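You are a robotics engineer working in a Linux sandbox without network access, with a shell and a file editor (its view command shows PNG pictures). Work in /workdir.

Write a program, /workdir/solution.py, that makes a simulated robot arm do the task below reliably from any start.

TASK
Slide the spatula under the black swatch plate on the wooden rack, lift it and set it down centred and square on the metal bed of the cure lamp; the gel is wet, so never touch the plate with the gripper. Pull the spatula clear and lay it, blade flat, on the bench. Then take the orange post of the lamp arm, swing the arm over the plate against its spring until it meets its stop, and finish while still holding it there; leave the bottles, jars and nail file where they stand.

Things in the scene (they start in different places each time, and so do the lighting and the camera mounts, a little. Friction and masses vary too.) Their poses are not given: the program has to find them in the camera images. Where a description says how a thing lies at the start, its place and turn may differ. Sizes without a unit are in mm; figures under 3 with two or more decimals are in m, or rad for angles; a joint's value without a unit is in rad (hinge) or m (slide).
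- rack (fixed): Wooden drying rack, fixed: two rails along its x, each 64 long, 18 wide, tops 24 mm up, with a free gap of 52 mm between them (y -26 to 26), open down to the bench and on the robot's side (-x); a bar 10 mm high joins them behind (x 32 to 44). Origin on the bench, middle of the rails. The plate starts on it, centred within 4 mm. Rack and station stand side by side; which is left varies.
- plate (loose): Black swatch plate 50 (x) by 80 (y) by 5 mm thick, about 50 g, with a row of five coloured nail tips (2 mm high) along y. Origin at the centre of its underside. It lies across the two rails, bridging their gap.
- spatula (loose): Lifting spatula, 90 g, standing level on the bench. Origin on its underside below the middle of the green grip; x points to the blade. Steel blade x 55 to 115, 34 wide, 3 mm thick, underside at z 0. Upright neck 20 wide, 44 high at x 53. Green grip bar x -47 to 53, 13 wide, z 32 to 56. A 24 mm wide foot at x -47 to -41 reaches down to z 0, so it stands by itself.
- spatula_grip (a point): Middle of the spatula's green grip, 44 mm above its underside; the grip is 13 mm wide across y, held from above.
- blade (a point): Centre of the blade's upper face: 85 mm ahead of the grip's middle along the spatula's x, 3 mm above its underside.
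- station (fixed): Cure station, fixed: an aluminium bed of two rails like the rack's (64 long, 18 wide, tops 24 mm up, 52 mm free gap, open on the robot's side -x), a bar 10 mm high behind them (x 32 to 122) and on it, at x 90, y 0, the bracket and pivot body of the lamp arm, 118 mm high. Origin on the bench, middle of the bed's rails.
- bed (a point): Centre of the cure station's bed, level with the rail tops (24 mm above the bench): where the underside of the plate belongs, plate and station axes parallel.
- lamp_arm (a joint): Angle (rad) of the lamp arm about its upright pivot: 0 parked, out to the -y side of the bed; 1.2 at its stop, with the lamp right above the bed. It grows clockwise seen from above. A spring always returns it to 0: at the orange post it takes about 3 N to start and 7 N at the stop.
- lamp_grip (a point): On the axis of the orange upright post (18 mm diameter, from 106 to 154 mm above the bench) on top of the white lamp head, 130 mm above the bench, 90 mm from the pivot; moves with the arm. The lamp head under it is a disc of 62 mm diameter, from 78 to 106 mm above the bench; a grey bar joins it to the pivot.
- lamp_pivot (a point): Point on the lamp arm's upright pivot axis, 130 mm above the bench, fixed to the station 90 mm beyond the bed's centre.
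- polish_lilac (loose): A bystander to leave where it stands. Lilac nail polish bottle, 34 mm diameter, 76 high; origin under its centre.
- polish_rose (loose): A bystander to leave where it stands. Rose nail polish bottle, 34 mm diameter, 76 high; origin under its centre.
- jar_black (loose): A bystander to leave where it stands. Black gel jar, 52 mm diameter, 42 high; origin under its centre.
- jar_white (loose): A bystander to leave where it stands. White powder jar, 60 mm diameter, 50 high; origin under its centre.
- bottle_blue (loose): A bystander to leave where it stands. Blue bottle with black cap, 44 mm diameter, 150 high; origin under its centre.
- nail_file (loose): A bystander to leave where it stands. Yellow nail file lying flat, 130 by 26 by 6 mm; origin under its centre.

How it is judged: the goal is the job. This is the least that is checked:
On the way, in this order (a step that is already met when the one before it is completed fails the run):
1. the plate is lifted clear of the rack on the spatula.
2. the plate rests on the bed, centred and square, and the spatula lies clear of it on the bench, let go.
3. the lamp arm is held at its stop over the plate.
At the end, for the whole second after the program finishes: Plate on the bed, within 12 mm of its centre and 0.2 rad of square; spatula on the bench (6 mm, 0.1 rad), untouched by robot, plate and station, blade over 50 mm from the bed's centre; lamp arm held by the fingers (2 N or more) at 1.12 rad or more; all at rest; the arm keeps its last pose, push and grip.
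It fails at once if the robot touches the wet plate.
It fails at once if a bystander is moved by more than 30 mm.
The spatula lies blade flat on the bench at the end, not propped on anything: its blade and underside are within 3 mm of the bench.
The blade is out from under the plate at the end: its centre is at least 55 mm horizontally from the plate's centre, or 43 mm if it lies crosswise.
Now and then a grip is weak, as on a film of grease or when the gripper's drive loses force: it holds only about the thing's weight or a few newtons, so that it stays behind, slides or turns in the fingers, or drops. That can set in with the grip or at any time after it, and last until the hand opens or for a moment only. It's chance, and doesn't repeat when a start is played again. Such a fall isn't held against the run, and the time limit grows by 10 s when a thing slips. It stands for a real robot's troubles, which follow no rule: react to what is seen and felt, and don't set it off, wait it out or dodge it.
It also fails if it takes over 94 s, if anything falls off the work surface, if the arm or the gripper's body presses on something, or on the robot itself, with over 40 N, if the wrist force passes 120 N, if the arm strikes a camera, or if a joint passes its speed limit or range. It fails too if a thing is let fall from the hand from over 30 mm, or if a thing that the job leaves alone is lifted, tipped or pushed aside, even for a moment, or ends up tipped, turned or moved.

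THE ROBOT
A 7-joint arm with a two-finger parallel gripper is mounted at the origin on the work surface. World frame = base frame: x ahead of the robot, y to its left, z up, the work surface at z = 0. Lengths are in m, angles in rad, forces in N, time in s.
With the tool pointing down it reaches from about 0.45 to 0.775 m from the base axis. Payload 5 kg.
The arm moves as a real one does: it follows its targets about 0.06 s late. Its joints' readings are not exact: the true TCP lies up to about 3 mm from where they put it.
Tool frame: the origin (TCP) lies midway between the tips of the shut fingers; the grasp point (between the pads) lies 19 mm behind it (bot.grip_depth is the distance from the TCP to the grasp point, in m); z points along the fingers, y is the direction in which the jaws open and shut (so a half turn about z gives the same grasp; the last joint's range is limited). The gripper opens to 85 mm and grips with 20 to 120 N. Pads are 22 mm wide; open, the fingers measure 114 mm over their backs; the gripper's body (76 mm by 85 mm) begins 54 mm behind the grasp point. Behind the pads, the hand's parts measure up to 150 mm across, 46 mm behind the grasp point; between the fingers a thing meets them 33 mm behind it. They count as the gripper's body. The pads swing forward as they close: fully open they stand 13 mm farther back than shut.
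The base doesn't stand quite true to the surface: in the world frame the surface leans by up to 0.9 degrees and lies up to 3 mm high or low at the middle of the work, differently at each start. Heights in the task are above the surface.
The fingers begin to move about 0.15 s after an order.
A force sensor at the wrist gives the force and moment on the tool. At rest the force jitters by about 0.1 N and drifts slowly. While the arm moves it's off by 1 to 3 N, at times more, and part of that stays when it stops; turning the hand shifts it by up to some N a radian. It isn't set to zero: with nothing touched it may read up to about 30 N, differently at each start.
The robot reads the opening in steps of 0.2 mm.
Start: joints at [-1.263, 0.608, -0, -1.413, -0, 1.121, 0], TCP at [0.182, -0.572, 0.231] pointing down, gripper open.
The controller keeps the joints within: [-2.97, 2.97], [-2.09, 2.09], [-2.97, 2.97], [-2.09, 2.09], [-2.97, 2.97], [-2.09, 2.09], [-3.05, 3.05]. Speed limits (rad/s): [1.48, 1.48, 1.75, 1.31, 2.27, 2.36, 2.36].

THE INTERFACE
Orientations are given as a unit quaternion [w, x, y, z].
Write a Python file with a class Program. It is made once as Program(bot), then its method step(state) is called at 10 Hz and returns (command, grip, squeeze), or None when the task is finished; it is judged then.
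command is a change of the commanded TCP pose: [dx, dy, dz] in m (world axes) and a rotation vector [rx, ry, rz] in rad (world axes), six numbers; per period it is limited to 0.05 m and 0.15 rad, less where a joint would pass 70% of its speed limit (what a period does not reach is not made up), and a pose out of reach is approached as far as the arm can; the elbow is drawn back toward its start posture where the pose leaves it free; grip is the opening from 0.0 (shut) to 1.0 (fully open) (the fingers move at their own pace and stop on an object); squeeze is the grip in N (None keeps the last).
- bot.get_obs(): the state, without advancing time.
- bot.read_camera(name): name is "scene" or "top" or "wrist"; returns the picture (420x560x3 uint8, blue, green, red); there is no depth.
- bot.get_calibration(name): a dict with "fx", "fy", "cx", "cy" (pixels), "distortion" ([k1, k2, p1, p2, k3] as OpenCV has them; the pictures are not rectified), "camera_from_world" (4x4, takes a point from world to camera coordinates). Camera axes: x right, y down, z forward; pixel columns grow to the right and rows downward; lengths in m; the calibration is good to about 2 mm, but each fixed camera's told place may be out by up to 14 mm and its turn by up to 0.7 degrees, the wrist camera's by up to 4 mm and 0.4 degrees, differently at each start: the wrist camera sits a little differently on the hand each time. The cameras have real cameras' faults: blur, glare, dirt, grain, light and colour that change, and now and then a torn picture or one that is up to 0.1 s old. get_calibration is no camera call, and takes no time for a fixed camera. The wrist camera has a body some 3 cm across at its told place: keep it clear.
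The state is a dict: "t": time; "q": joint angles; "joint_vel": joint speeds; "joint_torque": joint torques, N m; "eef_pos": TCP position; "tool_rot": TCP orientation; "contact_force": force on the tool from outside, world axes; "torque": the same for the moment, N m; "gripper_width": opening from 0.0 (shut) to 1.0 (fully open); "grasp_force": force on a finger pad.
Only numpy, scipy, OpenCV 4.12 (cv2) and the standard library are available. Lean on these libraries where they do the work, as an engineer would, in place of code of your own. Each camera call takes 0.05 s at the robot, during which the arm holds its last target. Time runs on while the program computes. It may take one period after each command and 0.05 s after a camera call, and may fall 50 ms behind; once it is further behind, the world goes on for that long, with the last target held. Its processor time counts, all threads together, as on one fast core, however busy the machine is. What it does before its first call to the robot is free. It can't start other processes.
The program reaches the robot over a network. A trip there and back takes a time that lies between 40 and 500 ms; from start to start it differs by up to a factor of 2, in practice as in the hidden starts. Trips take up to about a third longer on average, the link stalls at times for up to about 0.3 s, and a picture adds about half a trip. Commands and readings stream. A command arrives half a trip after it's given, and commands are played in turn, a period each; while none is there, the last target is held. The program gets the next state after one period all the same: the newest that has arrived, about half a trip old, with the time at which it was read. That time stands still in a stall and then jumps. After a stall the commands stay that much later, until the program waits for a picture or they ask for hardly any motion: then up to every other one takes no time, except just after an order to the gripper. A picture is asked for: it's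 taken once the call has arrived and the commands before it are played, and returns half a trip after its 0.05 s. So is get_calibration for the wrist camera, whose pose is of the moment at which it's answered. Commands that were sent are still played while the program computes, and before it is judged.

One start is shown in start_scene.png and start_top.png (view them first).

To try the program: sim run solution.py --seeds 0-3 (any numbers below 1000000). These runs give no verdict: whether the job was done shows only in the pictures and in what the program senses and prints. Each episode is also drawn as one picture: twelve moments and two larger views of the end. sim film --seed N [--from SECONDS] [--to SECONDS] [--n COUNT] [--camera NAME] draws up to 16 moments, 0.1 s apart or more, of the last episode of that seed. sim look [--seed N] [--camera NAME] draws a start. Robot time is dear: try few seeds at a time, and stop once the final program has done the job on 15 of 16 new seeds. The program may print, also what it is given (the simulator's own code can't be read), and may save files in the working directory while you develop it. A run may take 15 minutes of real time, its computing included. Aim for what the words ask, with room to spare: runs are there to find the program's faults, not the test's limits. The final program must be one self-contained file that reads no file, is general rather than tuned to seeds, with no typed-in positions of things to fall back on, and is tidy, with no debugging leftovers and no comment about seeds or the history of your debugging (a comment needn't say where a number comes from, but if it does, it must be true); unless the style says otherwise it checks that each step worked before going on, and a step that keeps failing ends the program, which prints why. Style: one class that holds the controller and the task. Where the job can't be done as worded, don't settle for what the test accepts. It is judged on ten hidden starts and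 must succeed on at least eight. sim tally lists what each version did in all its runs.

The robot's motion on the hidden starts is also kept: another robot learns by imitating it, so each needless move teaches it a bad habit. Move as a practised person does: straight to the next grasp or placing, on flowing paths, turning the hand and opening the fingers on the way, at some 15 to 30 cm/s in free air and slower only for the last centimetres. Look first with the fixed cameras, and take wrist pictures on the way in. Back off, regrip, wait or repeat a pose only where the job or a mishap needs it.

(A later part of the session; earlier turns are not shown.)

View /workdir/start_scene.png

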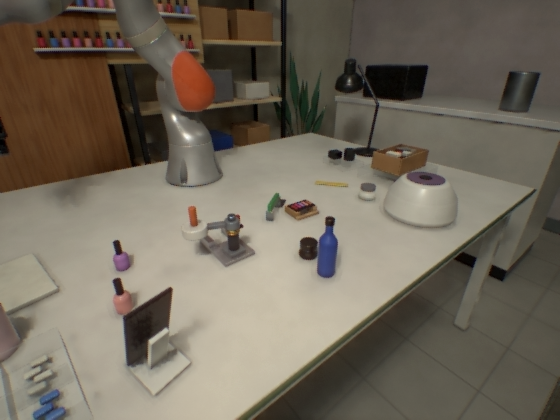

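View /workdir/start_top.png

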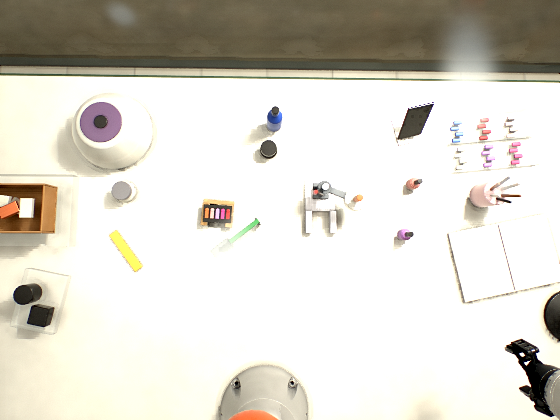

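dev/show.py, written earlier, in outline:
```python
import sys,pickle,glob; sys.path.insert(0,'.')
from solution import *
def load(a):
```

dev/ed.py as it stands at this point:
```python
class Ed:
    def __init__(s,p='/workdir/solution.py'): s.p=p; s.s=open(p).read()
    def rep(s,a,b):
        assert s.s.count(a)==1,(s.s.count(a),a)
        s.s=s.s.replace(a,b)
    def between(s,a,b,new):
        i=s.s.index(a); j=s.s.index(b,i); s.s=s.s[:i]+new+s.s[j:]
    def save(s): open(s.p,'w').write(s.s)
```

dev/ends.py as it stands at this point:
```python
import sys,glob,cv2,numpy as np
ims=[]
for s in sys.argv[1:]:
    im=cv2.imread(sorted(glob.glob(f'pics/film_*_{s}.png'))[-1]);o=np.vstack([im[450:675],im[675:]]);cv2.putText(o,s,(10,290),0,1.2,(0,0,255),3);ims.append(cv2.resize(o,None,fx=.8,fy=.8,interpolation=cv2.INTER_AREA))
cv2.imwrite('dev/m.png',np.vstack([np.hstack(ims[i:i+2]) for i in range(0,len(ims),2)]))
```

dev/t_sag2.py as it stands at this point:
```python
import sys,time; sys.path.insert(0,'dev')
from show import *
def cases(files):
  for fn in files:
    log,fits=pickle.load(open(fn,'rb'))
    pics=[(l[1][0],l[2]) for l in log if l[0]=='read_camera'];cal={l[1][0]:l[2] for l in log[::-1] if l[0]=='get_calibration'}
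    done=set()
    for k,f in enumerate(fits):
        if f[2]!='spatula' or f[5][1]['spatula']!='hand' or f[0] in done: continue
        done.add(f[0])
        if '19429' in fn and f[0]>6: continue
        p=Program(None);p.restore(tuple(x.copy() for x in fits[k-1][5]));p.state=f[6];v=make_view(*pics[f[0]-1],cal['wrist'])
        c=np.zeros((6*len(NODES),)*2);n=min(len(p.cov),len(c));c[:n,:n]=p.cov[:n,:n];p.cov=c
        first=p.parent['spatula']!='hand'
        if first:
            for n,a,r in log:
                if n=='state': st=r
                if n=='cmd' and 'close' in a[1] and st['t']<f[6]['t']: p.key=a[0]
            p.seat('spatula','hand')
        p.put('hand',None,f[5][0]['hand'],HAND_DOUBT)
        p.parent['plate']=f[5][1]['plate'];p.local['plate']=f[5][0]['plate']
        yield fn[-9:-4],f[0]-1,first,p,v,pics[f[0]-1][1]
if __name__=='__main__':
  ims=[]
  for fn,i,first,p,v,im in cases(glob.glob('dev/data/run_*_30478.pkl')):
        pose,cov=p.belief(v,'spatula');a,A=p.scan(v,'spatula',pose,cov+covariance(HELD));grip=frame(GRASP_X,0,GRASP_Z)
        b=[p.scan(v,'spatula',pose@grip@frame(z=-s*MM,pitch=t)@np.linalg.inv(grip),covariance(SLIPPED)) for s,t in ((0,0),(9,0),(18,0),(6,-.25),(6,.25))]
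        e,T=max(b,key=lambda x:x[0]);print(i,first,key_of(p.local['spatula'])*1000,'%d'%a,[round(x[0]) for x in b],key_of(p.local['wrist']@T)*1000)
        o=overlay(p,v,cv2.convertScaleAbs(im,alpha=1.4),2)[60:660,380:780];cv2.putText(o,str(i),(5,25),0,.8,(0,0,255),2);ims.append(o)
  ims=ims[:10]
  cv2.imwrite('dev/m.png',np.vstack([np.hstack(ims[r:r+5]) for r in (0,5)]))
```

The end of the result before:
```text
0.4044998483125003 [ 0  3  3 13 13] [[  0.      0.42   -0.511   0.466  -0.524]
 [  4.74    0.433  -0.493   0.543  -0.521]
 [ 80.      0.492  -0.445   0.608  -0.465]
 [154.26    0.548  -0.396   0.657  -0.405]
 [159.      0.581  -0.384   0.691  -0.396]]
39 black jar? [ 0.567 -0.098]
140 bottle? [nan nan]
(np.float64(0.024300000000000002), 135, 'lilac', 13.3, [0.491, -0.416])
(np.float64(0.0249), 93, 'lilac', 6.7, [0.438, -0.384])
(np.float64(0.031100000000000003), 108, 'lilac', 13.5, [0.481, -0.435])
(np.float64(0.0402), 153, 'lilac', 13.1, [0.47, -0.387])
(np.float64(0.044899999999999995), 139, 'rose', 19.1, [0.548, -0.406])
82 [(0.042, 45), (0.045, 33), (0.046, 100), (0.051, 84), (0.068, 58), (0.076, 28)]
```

```bash
cd /workdir; . dev/inj.sh; inj 69 lift_plate 18 3 0
```

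```text
seed 69: ran (40.65 s, 2.05 s of it while the program computed)
  peaks (forces smoothed over 0.04 s; joint_speed as a share of its limit): {'wrist_N': 13.6, 'joint_speed': 0.6}
  printed:
    10.4 s: INJECT lift_plate
    10.5 s: the grip has gone weak
    18.4 s: the spatula has slipped in the fingers
    Done: the plate lies 1.1 mm and 0.001 rad off the bed's centre, and the lamp is held at its stop with 13 N.
    LOG dev/data/run_17992228941_843.pkl | plate on bed [ 0.4 -1.  24.1 -0.  -0.  -0.7] | end force [  0.1 -13.3  -0.5] width 17.1
    |t |s pl97 sp94 st82 ra77 ja100 bo95 fi97 ro97 li81 |w st74 sp76 |w sp75 pl83 ra85 |w sp71 |w sp91(38) sp61 |w sp74 pl76 ra69 |w sp84 pl83(12) |w sp89 |w pl90(52) pl90 sp78 sp70 |w sp85 pl80 ra70 |w sp78 pl84 |w sp83 pl82 st77 |w sp77 pl79 st82 [rest 2.4] |w st75 pl93 sp82
seed 69 drawn, picture: /workdir/pics/film_41_69.png
1 run
```

```bash
cd /workdir; sed -i 's/_30478.pkl/_843.pkl/; s/ims=ims\[:10\]/ims=(ims+[ims[0]*0]*10)[:10]/' dev/t_sag2.py; python3 dev/t_sag2.py; python3 dev/show.py _843 trace 14.5 18.6 | cut -c1-170 | awk 'NR%2'; python3 - <<'E'
import sys; sys.path.insert(0,'dev')
from show import *
log,fits=load('_843')
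for f in fits:
    if f[1]=='wrist' and f[2]=='spatula':
        p=Program(None);p.restore(f[5]);print(f[0]-1,f[2][:2],int(f[4]*100),'sp',key_of(p.pose('spatula','bench'))*1000,'bench z under %.1f'%((p.pose('bench')@(-.06,.16,0,1))[2]*1000),'cam',key_of(p.local['wrist'])*1000)
E
```

View /workdir/dev/m.png

```text
3 True [-30.    0.  -27.3   0.    0.    0. ] 47 [48, 40, 31, 34, 28] [-29.2  -0.5 -27.4   0.3  23.8  -1.3]
4 False [-30.6  -0.  -28.2  -0.4   6.5  -0.2] 38 [38, 32, 24, 28, 11] [-30.6  -0.  -28.2  -0.4   6.5  -0.2]
6 True [-30.    0.  -27.3   0.    0.    0. ] 32 [30, 24, 15, 25, 11] [-30.6  -0.3 -27.1   0.4 -22.3  -0.9]
7 False [-30.5  -0.1 -26.7  -0.7   2.1  -0.8] 33 [41, 34, 29, 29, 10] [-25.8   0.2 -26.5  -1.2 -62.1  -0.1]
8 False [-26.1  -0.1 -29.5  -1.6 -73.4   0.1] 45 [45, 37, 26, 25, 11] [-26.1  -0.1 -29.5  -1.6 -73.4   0.1]
10 True [-30.    0.  -27.3   0.    0.    0. ] 30 [30, 27, 20, 26, 11] [-30.6  -0.3 -27.1   0.3 -22.   -0.8]
11 False [-30.4  -0.  -27.3  -1.2  -0.9  -1. ] 40 [41, 35, 25, 26, 13] [-30.4  -0.  -27.3  -1.2  -0.9  -1. ]
12 False [-30.3  -0.  -27.2  -1.1  -2.3  -0.8] 43 [43, 34, 25, 30, 10] [-30.3  -0.  -27.2  -1.1  -2.3  -0.8]
13 False [-31.1   0.  -27.   -1.   -2.   -0.6] 29 [30, 27, 20, 23, 10] [-31.1   0.  -27.   -1.   -2.   -0.6]
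14.50 [542.4 160.  175.4] cmd-meas [  0.6  -0.3 -26.7] F [-0.2  0.3  0.4] M [ 9.4  9.4 45.2] w 35.9 g 0 cpu 0.00 take_s/follow
14.70 [542.9 159.8 161.8] cmd-meas [  0.8  -0.4 -61.2] F [ 0.2 -0.4  3.1] M [12.7  9.7 45.5] w 35.9 g 0 cpu 0.00 take_s/follow
14.89 [543.6 159.5 122.6] cmd-meas [  0.4  -0.1 -65.9] F [-1.8  0.4  0.9] M [10.4 10.4 45.6] w 35.9 g 0 cpu 0.00 take_s/follow
15.10 [543.9 159.4  72.6] cmd-meas [  0.3   0.1 -39.2] F [-0.8 -0.1 -1. ] M [10.8 11.1 46.1] w 35.9 g 0 cpu 0.00 take_s/follow
15.30 [543.9 159.4  40.4] cmd-meas [  0.3   0.1 -14.5] F [-0.3  0.1 -0.7] M [11.4  9.4 46.7] w 35.9 g 0 cpu 0.00 take_s/follow
15.50 [544.1 159.4  27.7] cmd-meas [ 0.1  0.  -2.4] F [ 0.  -0.  -0.4] M [12.  11.1 46. ] w 35.9 g 0 cpu 0.00 take_s/close/wait
15.70 [544.2 159.5  25.3] cmd-meas [0. 0. 0.] F [-0.3  0.2  0.3] M [11.  10.3 47.7] w 35.9 g 0 cpu 0.00 take_s/close/wait
15.89 [544.2 159.5  25.3] cmd-meas [0. 0. 0.] F [-0.4  0.2  0.1] M [10.6 10.8 46.9] w 21.6 g 0 cpu 0.00 take_s/close/wait
16.10 [544.3 159.5  25.4] cmd-meas [-0.1 -0.  -0.1] F [-0.6  0.2  3.4] M [16.7 17.9 46.2] w 12.5 g 29 cpu 0.00 scoop/check/look
16.71 [544.3 159.5  25.4] cmd-meas [-0.1  0.1  2.9] F [ 0.1  0.4 -0.7] M [23.4 14.1 49.8] w 12.5 g 29 cpu 0.00 scoop/lift_p/follow
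16.92 [544.1 159.5  26.5] cmd-meas [-0.1  0.4 10.6] F [ 0.2  0.1 -4.9] M [11.4 10.  46.2] w 12.5 g 28 cpu 0.00 scoop/lift_p/follow
17.11 [543.9 159.7  32.8] cmd-meas [-0.1  0.2 12.5] F [ 0.9 -0.1 -4.1] M [11.2  7.9 45.9] w 12.5 g 27 cpu 0.00 scoop/lift_p/follow
17.32 [543.8 159.9  42.2] cmd-meas [ 0.   0.  10.3] F [ 0.3 -0.  -4.2] M [11.5 12.  46.8] w 12.5 g 27 cpu 0.00 scoop/lift_p/follow
17.52 [543.7 159.9  49.5] cmd-meas [0.1 0.  9.9] F [-0.2 -0.1 -5.1] M [ 9.8 10.4 46.4] w 12.5 g 27 cpu 0.00 scoop/lift_p/follow
17.71 [543.7 159.9  56.4] cmd-meas [0.1 0.  6.7] F [ 0.7 -0.1 -4.2] M [11.4 10.3 45.4] w 12.5 g 27 cpu 0.00 scoop/lift_p/follow
17.92 [543.7 159.9  61.9] cmd-meas [0.1 0.  1.4] F [ 0.9 -0.6 -4.5] M [ 9.   9.8 44.4] w 12.5 g 27 cpu 0.00 scoop/lift_p/check/look
18.12 [543.6 159.9  63.2] cmd-meas [-0.  0. -0.] F [0.2 0.2 0.1] M [ 9.7  9.8 46.1] w 12.5 g 27 cpu 0.13 recove/back_o/settle
2 sp 76 sp [ -144.5    89.2    -0.     -0.3    -0.  -1773. ] bench z under -1.7 cam [   79.     22.3   144.5  2826.8     2.7 -1571.4]
3 sp 75 sp [-148.3  146.5   33.7    0.5    3.4  131.7] bench z under -2.4 cam [   79.     23.    145.1  2827.      2.9 -1571.9]
4 sp 71 sp [-86.1 156.5  25.9  -0.6   2.4 124.8] bench z under -1.6 cam [   78.2    22.9   144.6  2825.7     3.3 -1571.8]
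5 sp 91 sp [-85.9 150.5  -8.  -77.4  -2.8 132.5] bench z under -1.6 cam [   78.3    22.9   144.6  2825.6     3.4 -1571.8]
5 sp 61 sp [-85.2 154.9  -0.1  -0.9   0.3 156. ] bench z under -1.9 cam [   78.3    22.8   144.5  2825.6     4.1 -1571.8]
6 sp 74 sp [-86.  154.6   0.2   0.4   1.  155.1] bench z under -1.9 cam [   78.4    22.9   144.5  2825.2     4.4 -1571.8]
7 sp 84 sp [-81.9 156.9  35.7  -5.7 -73.1 124.1] bench z under -1.2 cam [   78.8    23.    144.9  2824.9     3.2 -1572.4]
8 sp 89 sp [-81.7 156.9  34.7  -2.  -76.8 123.1] bench z under -1.1 cam [   78.9    22.9   144.9  2825.7     3.2 -1572.1]
9 sp 78 sp [-83.  157.1  -0.    0.1  -0.2 124.8] bench z under -1.1 cam [   79.     23.    144.9  2825.3     2.9 -1572.1]
9 sp 70 sp [-83.8 157.2  -0.1  -0.1   0.3 121.9] bench z under -1.1 cam [   79.     23.    144.9  2825.3     2.9 -1572.1]
10 sp 85 sp [-84.2 157.2  -0.1  -4.6  -1.  120.9] bench z under -1.1 cam [   79.     23.    145.   2824.9     3.3 -1571.7]
11 sp 78 sp [-86.4 156.   37.8   0.3  -1.7 124.4] bench z under -1.0 cam [   79.1    23.    145.   2824.2     2.8 -1572.1]
12 sp 83 sp [-106.4  -44.    37.9   -0.2   -0.4  -29.1] bench z under -0.9 cam [   79.1    23.    145.   2824.3     2.8 -1572.1]
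13 sp 77 sp [ -93.2 -131.5   11.    -0.4    0.2  -48.1] bench z under -0.7 cam [   78.3    23.    145.2  2824.4     3.  -1571.7]
14 sp 82 sp [-161.7 -132.7   -0.     0.4    0.1  -19.4] bench z under -0.5 cam [   77.9    23.1   145.3  2822.3     2.2 -1572.8]
```

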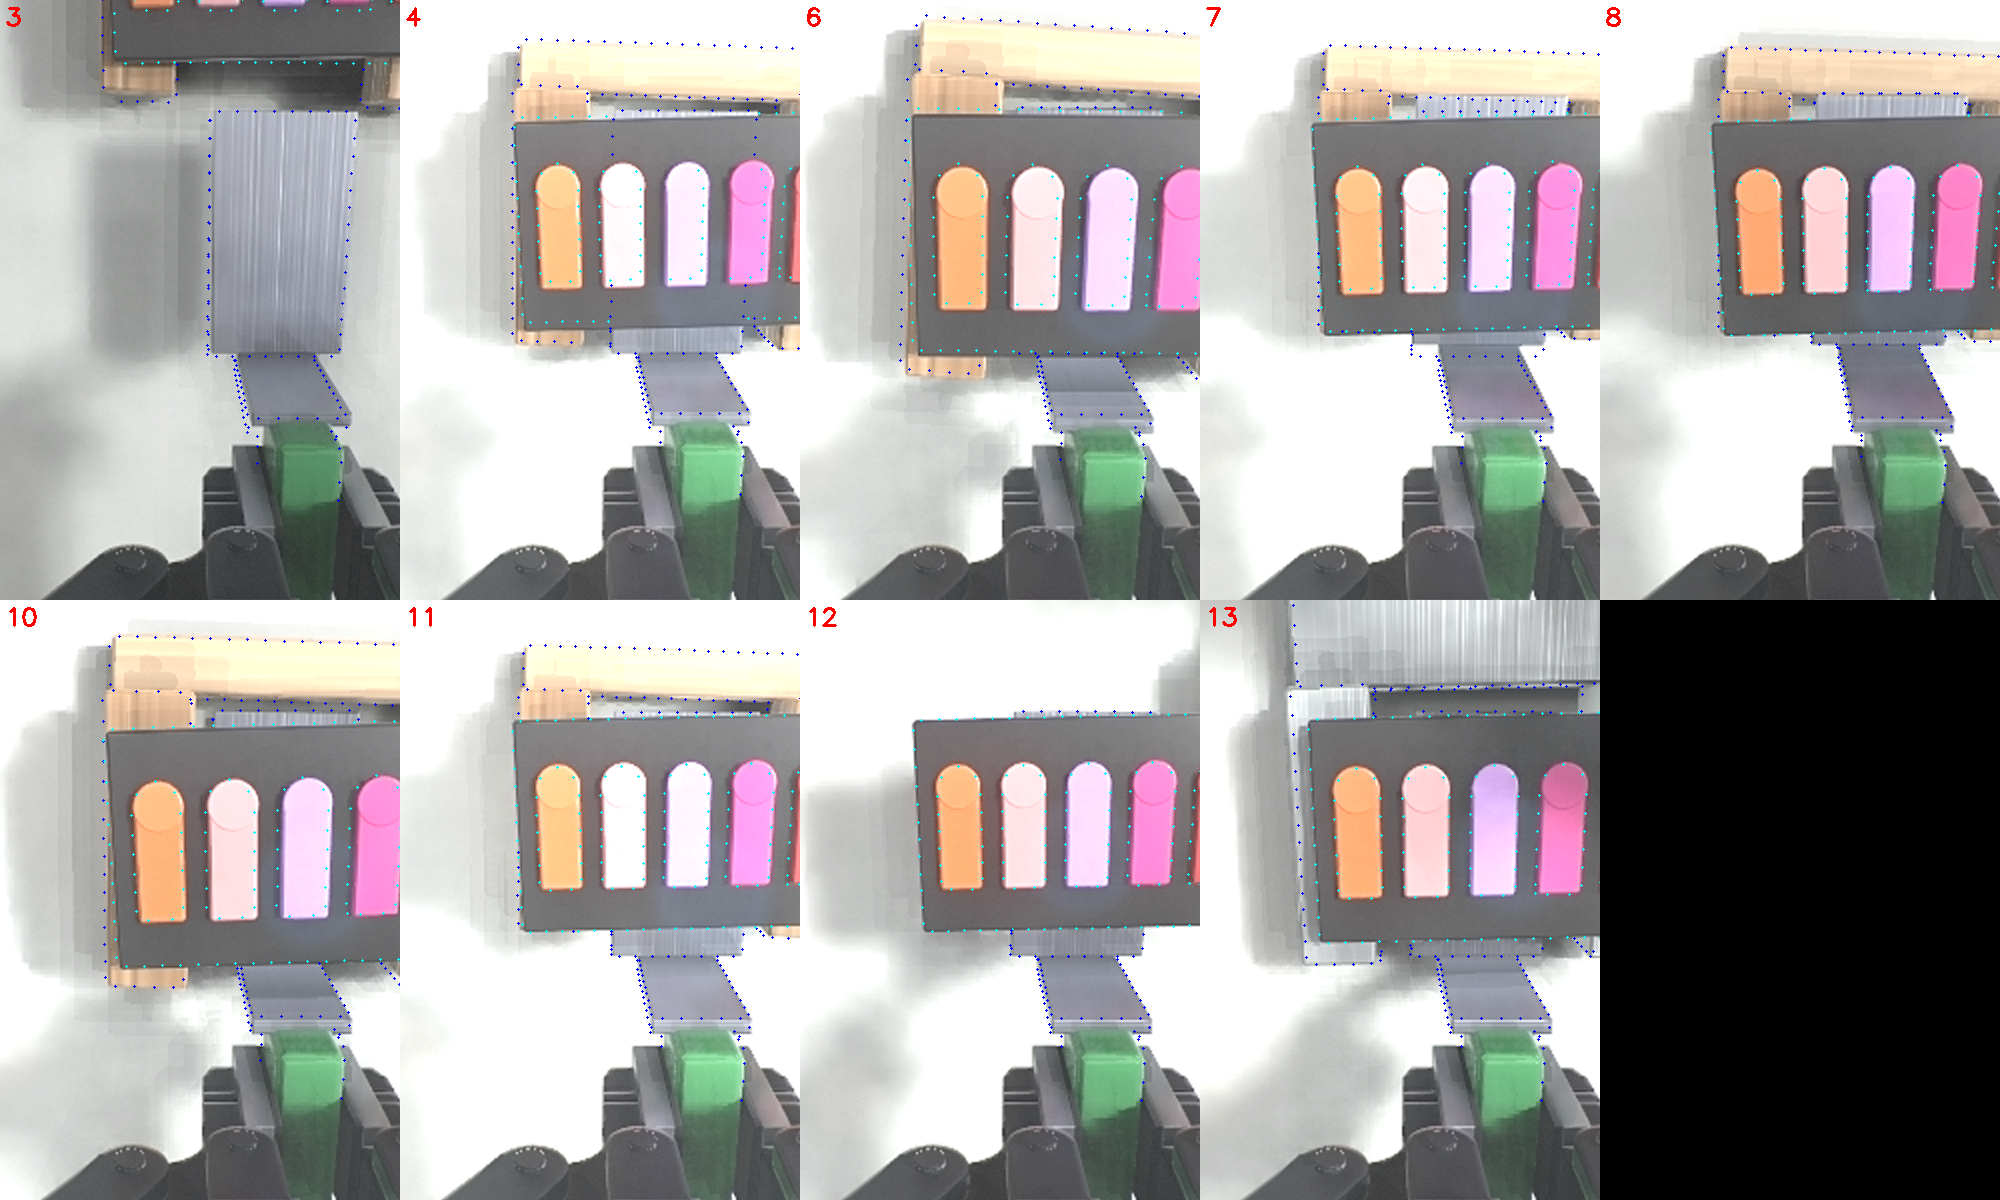

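```bash
cd /workdir; sed -n 1,58p solution.py; sed -n 112,152p solution.py; sed -n '/^class Program/,/def approach_spatula/p' solution.py; sed -n '/def search_fallen/,/def on_post/p' solution.py; grep -n "#" solution.py | cut -c1-150
```

```text
"""Move a wet swatch plate from its rack to the cure lamp on a spatula, then hold the lamp over it.

Cameras, hand, bench and things are nodes of a small scene graph whose errors share one Kalman
filter. Each picture corrects it by fitting the things' known shapes to the picture's edges. The
task is a generator that yields one command a period and checks each step by sight or by feel.

The hand frame sits at the TCP with z up the fingers and x toward the wrist camera. A "key" is a
pose written as x, y, z, roll, pitch, yaw.
"""
from collections import namedtuple
from itertools import product

import cv2
import numpy as np
from scipy.ndimage import convolve1d, gaussian_filter1d, maximum_filter
from scipy.spatial.transform import Rotation

cv2.setNumThreads(1)

MM = 1e-3
PERIOD = 0.1
X, Y, Z, ROLL, PITCH, YAW = range(6)

# The arm and its gripper.
SHOULDER, UPPER_ARM, FOREARM, WRIST_TO_TCP = 0.36, 0.42, 0.40, 0.2994
NEAREST, FARTHEST = 0.418, 0.80  # shoulder-to-wrist distances that keep the elbow off its limits
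JOINT_SPEEDS = 0.6 * np.array([1.48, 1.48, 1.75, 1.31, 2.27, 2.36, 2.36])
JAW_SPAN = 85 * MM
FAST, CARRY, SLOW, GENTLE, TURN_SPEED = 0.28, 0.19, 0.08, 0.04, 1.3
SIDE_STIFFNESS = 13e3  # N/m, of the hand against the lamp's stop
GIVE = np.array([11e-6, 0, 4e-6])  # m per N and period by which the hand yields along its axes
BLEND = np.hanning(7) / 3
OPENING = 36 * MM
SQUEEZE, FIRM, BUMP = 25.0, 17.5, 18.0  # N: the grip ordered, the least that is sound, a collision
ROOM = 14 * MM  # kept around things in free moves

# The job. Places along the spatula count from its origin, heights from the bench.
BAR_WIDTH, POST_WIDTH, BLADE_TOP, RAIL_TOP = 13 * MM, 18 * MM, 3 * MM, 24 * MM
GRASP_X, GRASP_Z = 30 * MM, 46 * MM  # near the balance point of spatula and plate
TAIL_X, HEEL_X, LOAD_X, TIP_X = -47 * MM, 56 * MM, 89 * MM, 115 * MM
SLIDE_Z, SKIM_Z, PEEK_Z, CARRY_Z = 11 * MM, 18 * MM, 34 * MM, 38 * MM
RUN_IN = 62 * MM  # the slide from just short of the plate to right under it
MOUTH_X = -42 * MM  # the blade's tip just outside the rails
LAMP_RADIUS, LAMP_STOP, POST_GRASP_Z, POST_OPENING = 90 * MM, 1.2, 119 * MM, 42 * MM
HOVER_Z = 0.18  # the fingertips clear everything on the bench

# Doubts, in mm and mrad.
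HAND_DOUBT = (0.7, 0.7, 0.7, 1, 1, 1)
FIXED = (1.5, 1.5, 1.5, 5, 5, 15)
SLID = (6, 6, 0.5, 3, 3, 80)
HELD = (0.7, 0.3, 0.7, 2, 8, 2)
SLIPPED = (6, 1.5, 2, 10, 70, 10)
FALLEN = (6, 6, 10, 80, 100, 80)

# ---------------------------------------------------------------- shapes, in mm
# Every part is an upright convex prism. Its cue says how its outline shows in a picture.
Part = namedtuple("Part", "outline low high cue")
Shape = namedtuple("Shape", "planes starts points tangents faces cues smooth")
                          CUES.index(cue) if cue else -1, smooth) for k in range(count)]
    return Shape(np.array(planes), starts, *map(np.array, zip(*rows)))


SHAPES = {name: build(parts) for name, parts in {
    "rack": rails("warm") + [box(32, 44, -44, 44, 0, 10, "warm")],
    "plate": [box(-25, 25, -40, 40, 0, 5, "dark")]
    + [Part(NAIL + (0, y), 5, 7, "light") for y in range(-30, 31, 15)],
    "spatula": [box(-47, 53, -6.5, 6.5, 32, 56, "green"), box(55, 115, -17, 17, 0, 3, "edge"),
                box(51, 55, -10, 10, 0, 44, "edge"), box(-47, -41, -12, 12, 0, 32)],
    "station": rails("edge") + [
        box(32, 122, -44, 44, 0, 10, "edge"), box(70, 110, -20, 20, 10, 22), disc(90, 0, 13, 22, 84),
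        disc(90, 0, 18, 84, 106, "edge"), disc(90, 0, 9, 106, 118, "edge"), box(68, 90, 17, 29, 70, 104),
        turned(box(-60, -17, -9, 9, 90, 102, "edge"), LAMP_STOP, 90, 0),
        disc(POST_X, POST_Y, 30.3, 79, 106, "edge"), disc(POST_X, POST_Y, 9, 106, 154, "warm")],
    "jar": [disc(0, 0, 26, 0, 42, "dark")],
    "bottle": [disc(0, 0, 22, 0, 100, "blue"), disc(0, 0, 16, 100, 150)],
    "file": [box(-65, 65, -13, 13, 0, 6, "yellow")],
    "rose": [disc(0, 0, 17, 0, 34, "warm"), disc(0, 0, 8, 34, 76, "dark")],
    "lilac": [disc(0, 0, 17, 0, 34, "pink"), disc(0, 0, 8, 34, 76, "dark")],
}.items()}
HANDS = [build(hand_parts(opening), 18.0) for opening in range(0, 91, 6)]
NEEDED = ("plate", "spatula", "station")
NODES = ("bench", "hand", "wrist", "top", "scene", *SHAPES)

# For the search of a whole picture: a coloured mark on each thing (its cue, size and place), how far
# to either side to look for it, how many such patches and which turns to try, and each try's doubt.
Mark = namedtuple("Mark", "cue size place side count yaws doubt")
MARKS = {
    "plate": Mark("pink", 25, (0, -15, 7), 460, 7, (-0.3, 0, 0.3), (3, 5, 0, 0, 0, 60)),
    "spatula": Mark("green", 20, (3, 0, 50), 460, 2, np.arange(20) * np.pi / 10, (16, 2, 0, 0, 0, 60)),
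    "station": Mark("warm", 18, (POST_X, POST_Y, 140), 460, 4, (-0.3, -0.1, 0.1, 0.3), (4, 4, 0, 0, 0, 40)),
    "jar": Mark("dark", 52, (0, 0, 35), 330, 4, (0,), (4, 4, 0, 0, 0, 0)),
    "bottle": Mark("blue", 44, (0, 0, 60), 330, 2, (0,), (7, 7, 0, 0, 0, 0)),
    "file": Mark("yellow", 30, (0, 0, 6), 480, 1, np.arange(10) * np.pi / 10, (18, 2, 0, 0, 0, 60)),
    "rose": Mark("warm", 30, (0, 0, 20), 530, 4, (0,), (4, 4, 0, 0, 0, 0)),
    "lilac": Mark("pink", 30, (0, 0, 20), 530, 3, (0,), (4, 4, 0, 0, 0, 0)),
}
CHANCE = 0.12  # an edge point's response where there is no edge
MIN_SHARE = 0.45  # of a thing's edge points that must lie on edges of the picture

class Program:
    def __init__(self, bot):
        self.bot = bot
        self.state = self.key = self.zero = None
        self.opening, self.guard, self.held = JAW_SPAN, BUMP, None
        self.trail, self.handled, self.upset = [], False, False
        self.calibrations = {}
        self.parent, self.local = {}, {}
        self.cov = np.zeros((6 * len(NODES), 6 * len(NODES)))
        self.task = self.run()

    def step(self, state):
        self.state = state
        try:
            return next(self.task, None)
        except Failure as failure:
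            print(f"Stopped: {failure}")
            return None

    # ------------------------------------------------------------ the task
    def run(self):
        self.survey()
        yield from self.retry(self.move_plate, self.recover_spatula, 7)
        yield from self.retry(self.swing_lamp, self.recover_lamp, 4)
        plate = key_of(self.pose("plate", "station"))
        print(f"Done: the plate lies {np.hypot(*plate[:2]) / MM:.1f} mm and {abs(plate[YAW]):.3f} rad off the bed's "
              f"centre, and the lamp is held at its stop with {np.linalg.norm(self.force()):.0f} N.")

    def retry(self, job, recover, tries):
        for attempt in range(tries):
            try:
                if attempt:
                    yield from recover()
                yield from job()
                return
            except Mishap as mishap:
                print(f"{self.state['t']:.1f} s: {mishap}")
                reason = mishap
        raise Failure(f"{job.__name__} failed {tries} times, lastly because {reason}")

    def survey(self):
        """Find everything with the fixed cameras."""
        self.calibrations = {name: self.bot.get_calibration(name) for name in ("top", "scene", "wrist")}
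        self.sync()
        self.put("bench", None, frame(x=0.6), (0, 0, 2, 8, 8, 0))
        for name, calibration in self.calibrations.items():
            pose = np.linalg.inv(calibration["camera_from_world"])
            if name == "wrist":
                self.put(name, "hand", np.linalg.inv(self.pose("hand")) @ pose, (2.3, 2.3, 2.3, 4, 4, 4))
            else:
                self.put(name, None, pose, (8, 8, 8, 7, 7, 7))
        for _ in range(3):
            views = [self.picture(name) for name in ("top", "scene")]
            for view, name in product(views, NEEDED):
                if name not in self.local:
                    self.find(view, name, RAIL_TOP * (name == "plate"))
            missing = [name for name in NEEDED if name not in self.local]
            if not missing:
                break
        else:
            raise Failure(f"cannot find the {' and the '.join(missing)}")
        self.put("rack", "plate", frame(z=-RAIL_TOP), (2.5, 2.5, 0.1, 1, 1, 30))
        self.seat("rack", "bench", 0)
        self.track(views[0], "rack")
        for name in MARKS:
            if name not in NEEDED:
                self.find(views[0], name, 0, FIXED, 0.58)
        self.orient_spatula(views)

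    def move_plate(self):
        """Whatever is left to do of: take the spatula, scoop, deliver, lay the spatula down."""
        yield from self.approach_spatula(0.15)
        if not (self.plate_placed() and self.spatula_laid()):
            yield from self.take_spatula()
            if self.parent["plate"] != "spatula" and not self.plate_placed():
                yield from self.scoop()
            if self.parent["plate"] == "spatula":
                yield from self.deliver()
            yield from self.lay_down(self.pose("station") @ frame(MOUTH_X - TIP_X))
        self.opening = POST_OPENING
        yield from self.follow(self.route(self.leave(), self.on_post(0, HOVER_Z), FAST))
        view = yield from self.check("station", "plate")
        if not self.plate_placed(1.6):
            raise Mishap("the plate has moved off the middle of the bed")
        if self.in_view(view, "spatula") and not (self.track(view, "spatula", SLID) and self.spatula_laid()):
            raise Mishap("the spatula does not stand where it was put")

    def approach_spatula(self, height):
    def search_fallen(self, view):
        """Find the spatula again, upright, and the plate, on rails or on the blade; whether both are so."""
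        before = self.snapshot()
        found, loose = True, False
        if self.parent["plate"] == "spatula" or self.in_view(view, "plate", 150):
            found = self.find(view, "plate", RAIL_TOP / 2, (6, 6, 12, 10, 10, 80))
            x, y = self.pose("plate", self.support("plate"))[:2, 3]
            loose = abs(x) > 0.03 or abs(y) > 0.018
            self.seat("plate", "bench", BLADE_TOP if loose else RAIL_TOP)
            self.loosen("plate", SLID)
            found = found and self.track(view, "plate")
        found = found and self.find(view, "spatula", 0, FALLEN, 0.55)
        if found and (np.abs(key_of(self.pose("spatula", "bench"))[ROLL:YAW]) < (0.2, 0.12)).all():
            self.seat("spatula", "bench", 0)  # too little tilt for it to be propped on anything
            self.loosen("spatula", SLID)
            found = self.track(view, "spatula")
        if found and loose:
            x, y = self.pose("plate", "spatula")[:2, 3]
            found = abs(x - LOAD_X) < 0.025 and abs(y) < 0.017
            self.seat("plate", "spatula", BLADE_TOP)
        if not found:
            self.restore(before)
        return found

    def swing_lamp(self):
        """From above the post: take it, with one pad behind it, and swing it round until the stop is felt."""
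        yield from self.follow([(self.on_post(0.01, 0.165), FAST), (self.on_post(0.01), 1.5 * SLOW)])
        yield from self.close(POST_WIDTH, "post")
        self.guard, self.trail = 3 * BUMP, []
        arc = [(self.on_post(angle), 0.1 if angle < 1.05 else GENTLE) for angle in np.linspace(0.05, LAMP_STOP, 24)]
        yield from self.follow(arc, yielding=True)
        yield from self.settle()
        stop = key_of(self.pose("station"))[YAW]
        spring = np.median([-force @ pose[:3, Y] for pose, force in self.trail
                            if 0.05 < wrap(key_of(pose)[YAW] - stop) < 0.5])
        for _ in range(10):
            excess = -self.force() @ frames(self.key)[:3, Y] - spring
            if 4 < excess < 18:
                return
            advance = np.clip((10 - excess) / SIDE_STIFFNESS, -1.5 * MM, 0.9 * MM)
            axes = frames(self.key)[:3, :3]
            shift = axes @ (5 * GIVE * (self.force() @ axes) + (0, advance, 0))
            yield from self.tick(self.key + np.r_[shift, 0, 0, -advance / LAMP_RADIUS])
            yield from self.settle()
        raise Mishap("the lamp arm's stop is not felt")

    def on_post(self, angle, height=POST_GRASP_Z):
24:# The arm and its gripper.
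26:NEAREST, FARTHEST = 0.418, 0.80  # shoulder-to-wrist distances that keep the elbow off its limits
30:SIDE_STIFFNESS = 13e3  # N/m, of the hand against the lamp's stop
31:GIVE = np.array([11e-6, 0, 4e-6])  # m per N and period by which the hand yields along its axes
34:SQUEEZE, FIRM, BUMP = 25.0, 17.5, 18.0  # N: the grip ordered, the least that is sound, a collision
35:ROOM = 14 * MM  # kept around things in free moves
37:# The job. Places along the spatula count from its origin, heights from the bench.
39:GRASP_X, GRASP_Z = 30 * MM, 46 * MM  # near the balance point of spatula and plate
42:RUN_IN = 62 * MM  # the slide from just short of the plate to right under it
43:MOUTH_X = -42 * MM  # the blade's tip just outside the rails
45:HOVER_Z = 0.18  # the fingertips clear everything on the bench
47:# Doubts, in mm and mrad.
55:# ---------------------------------------------------------------- shapes, in mm
56:# Every part is an upright convex prism. Its cue says how its outline shows in a picture.
137:# For the search of a whole picture: a coloured mark on each thing (its cue, size and place), how far
138:# to either side to look for it, how many such patches and which turns to try, and each try's doubt.
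150:CHANCE = 0.12  # an edge point's response where there is no edge
151:MIN_SHARE = 0.45  # of a thing's edge points that must lie on edges of the picture
154:# ---------------------------------------------------------------- geometry
245:# ---------------------------------------------------------------- pictures
313:    # ------------------------------------------------------------ the task
512:            elif push[Z] > max(BUMP / 2, 0.6 * np.linalg.norm(push)):  # it has touched down already
546:            self.seat("spatula", "bench", 0)  # too little tilt for it to be propped on anything
597:    # ------------------------------------------------------------ checks and places
679:    # ------------------------------------------------------------ paths
774:    # ------------------------------------------------------------ acting and feeling
857:    # ------------------------------------------------------------ the scene graph and its filter
920:    # ------------------------------------------------------------ seeing
```

```bash
cd /workdir; python3 - <<'E'
import sys; sys.path.insert(0,'dev')
from ed import Ed
e=Ed()
e.rep('"""Find everything with the fixed cameras."""','"""Find the job\'s things, and the bystanders that can be in its way, with the fixed cameras."""')
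e.rep("FAST, CARRY, SLOW, GENTLE, TURN_SPEED = 0.28, 0.19, 0.08, 0.04, 1.3","FAST, CARRY, SLOW, GENTLE, TURN_SPEED = 0.28, 0.19, 0.08, 0.04, 1.3  # m/s, the last rad/s")
e.rep("# Doubts, in mm and mrad.","# Doubts: standard deviations along and about a thing's axes, in mm and mrad.")
e.save()
E
md5sum solution.py | tee -a dev/final.txt; sim run solution.py --seeds 3000-3003 | tee -a dev/final.txt | grep -v "drawn\|printed"; python3 dev/ends.py 3000 3001 3002 3003
```

View /workdir/dev/m.png

```text
6e34d1fcab2fb34aba8d81772243d491  solution.py
seed 3000: ran (26.55 s, 1.32 s of it while the program computed)
  peaks (forces smoothed over 0.04 s; joint_speed as a share of its limit): {'wrist_N': 16.55, 'joint_speed': 0.55}
    Done: the plate lies 1.6 mm and 0.004 rad off the bed's centre, and the lamp is held at its stop with 15 N.
seed 3001: ran (24.74 s, 0.9 s of it while the program computed)
  peaks (forces smoothed over 0.04 s; joint_speed as a share of its limit): {'wrist_N': 18.75, 'joint_speed': 0.56}
    Done: the plate lies 1.9 mm and 0.001 rad off the bed's centre, and the lamp is held at its stop with 20 N.
seed 3002: ran (25.32 s, 1.11 s of it while the program computed)
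  peaks (forces smoothed over 0.04 s; joint_speed as a share of its limit): {'wrist_N': 17.32, 'joint_speed': 0.54}
    Done: the plate lies 1.4 mm and 0.004 rad off the bed's centre, and the lamp is held at its stop with 17 N.
seed 3003: ran (25.12 s, 0.88 s of it while the program computed)
  peaks (forces smoothed over 0.04 s; joint_speed as a share of its limit): {'wrist_N': 16.12, 'joint_speed': 0.54}
    Done: the plate lies 0.5 mm and 0.000 rad off the bed's centre, and the lamp is held at its stop with 16 N.
4 run
```

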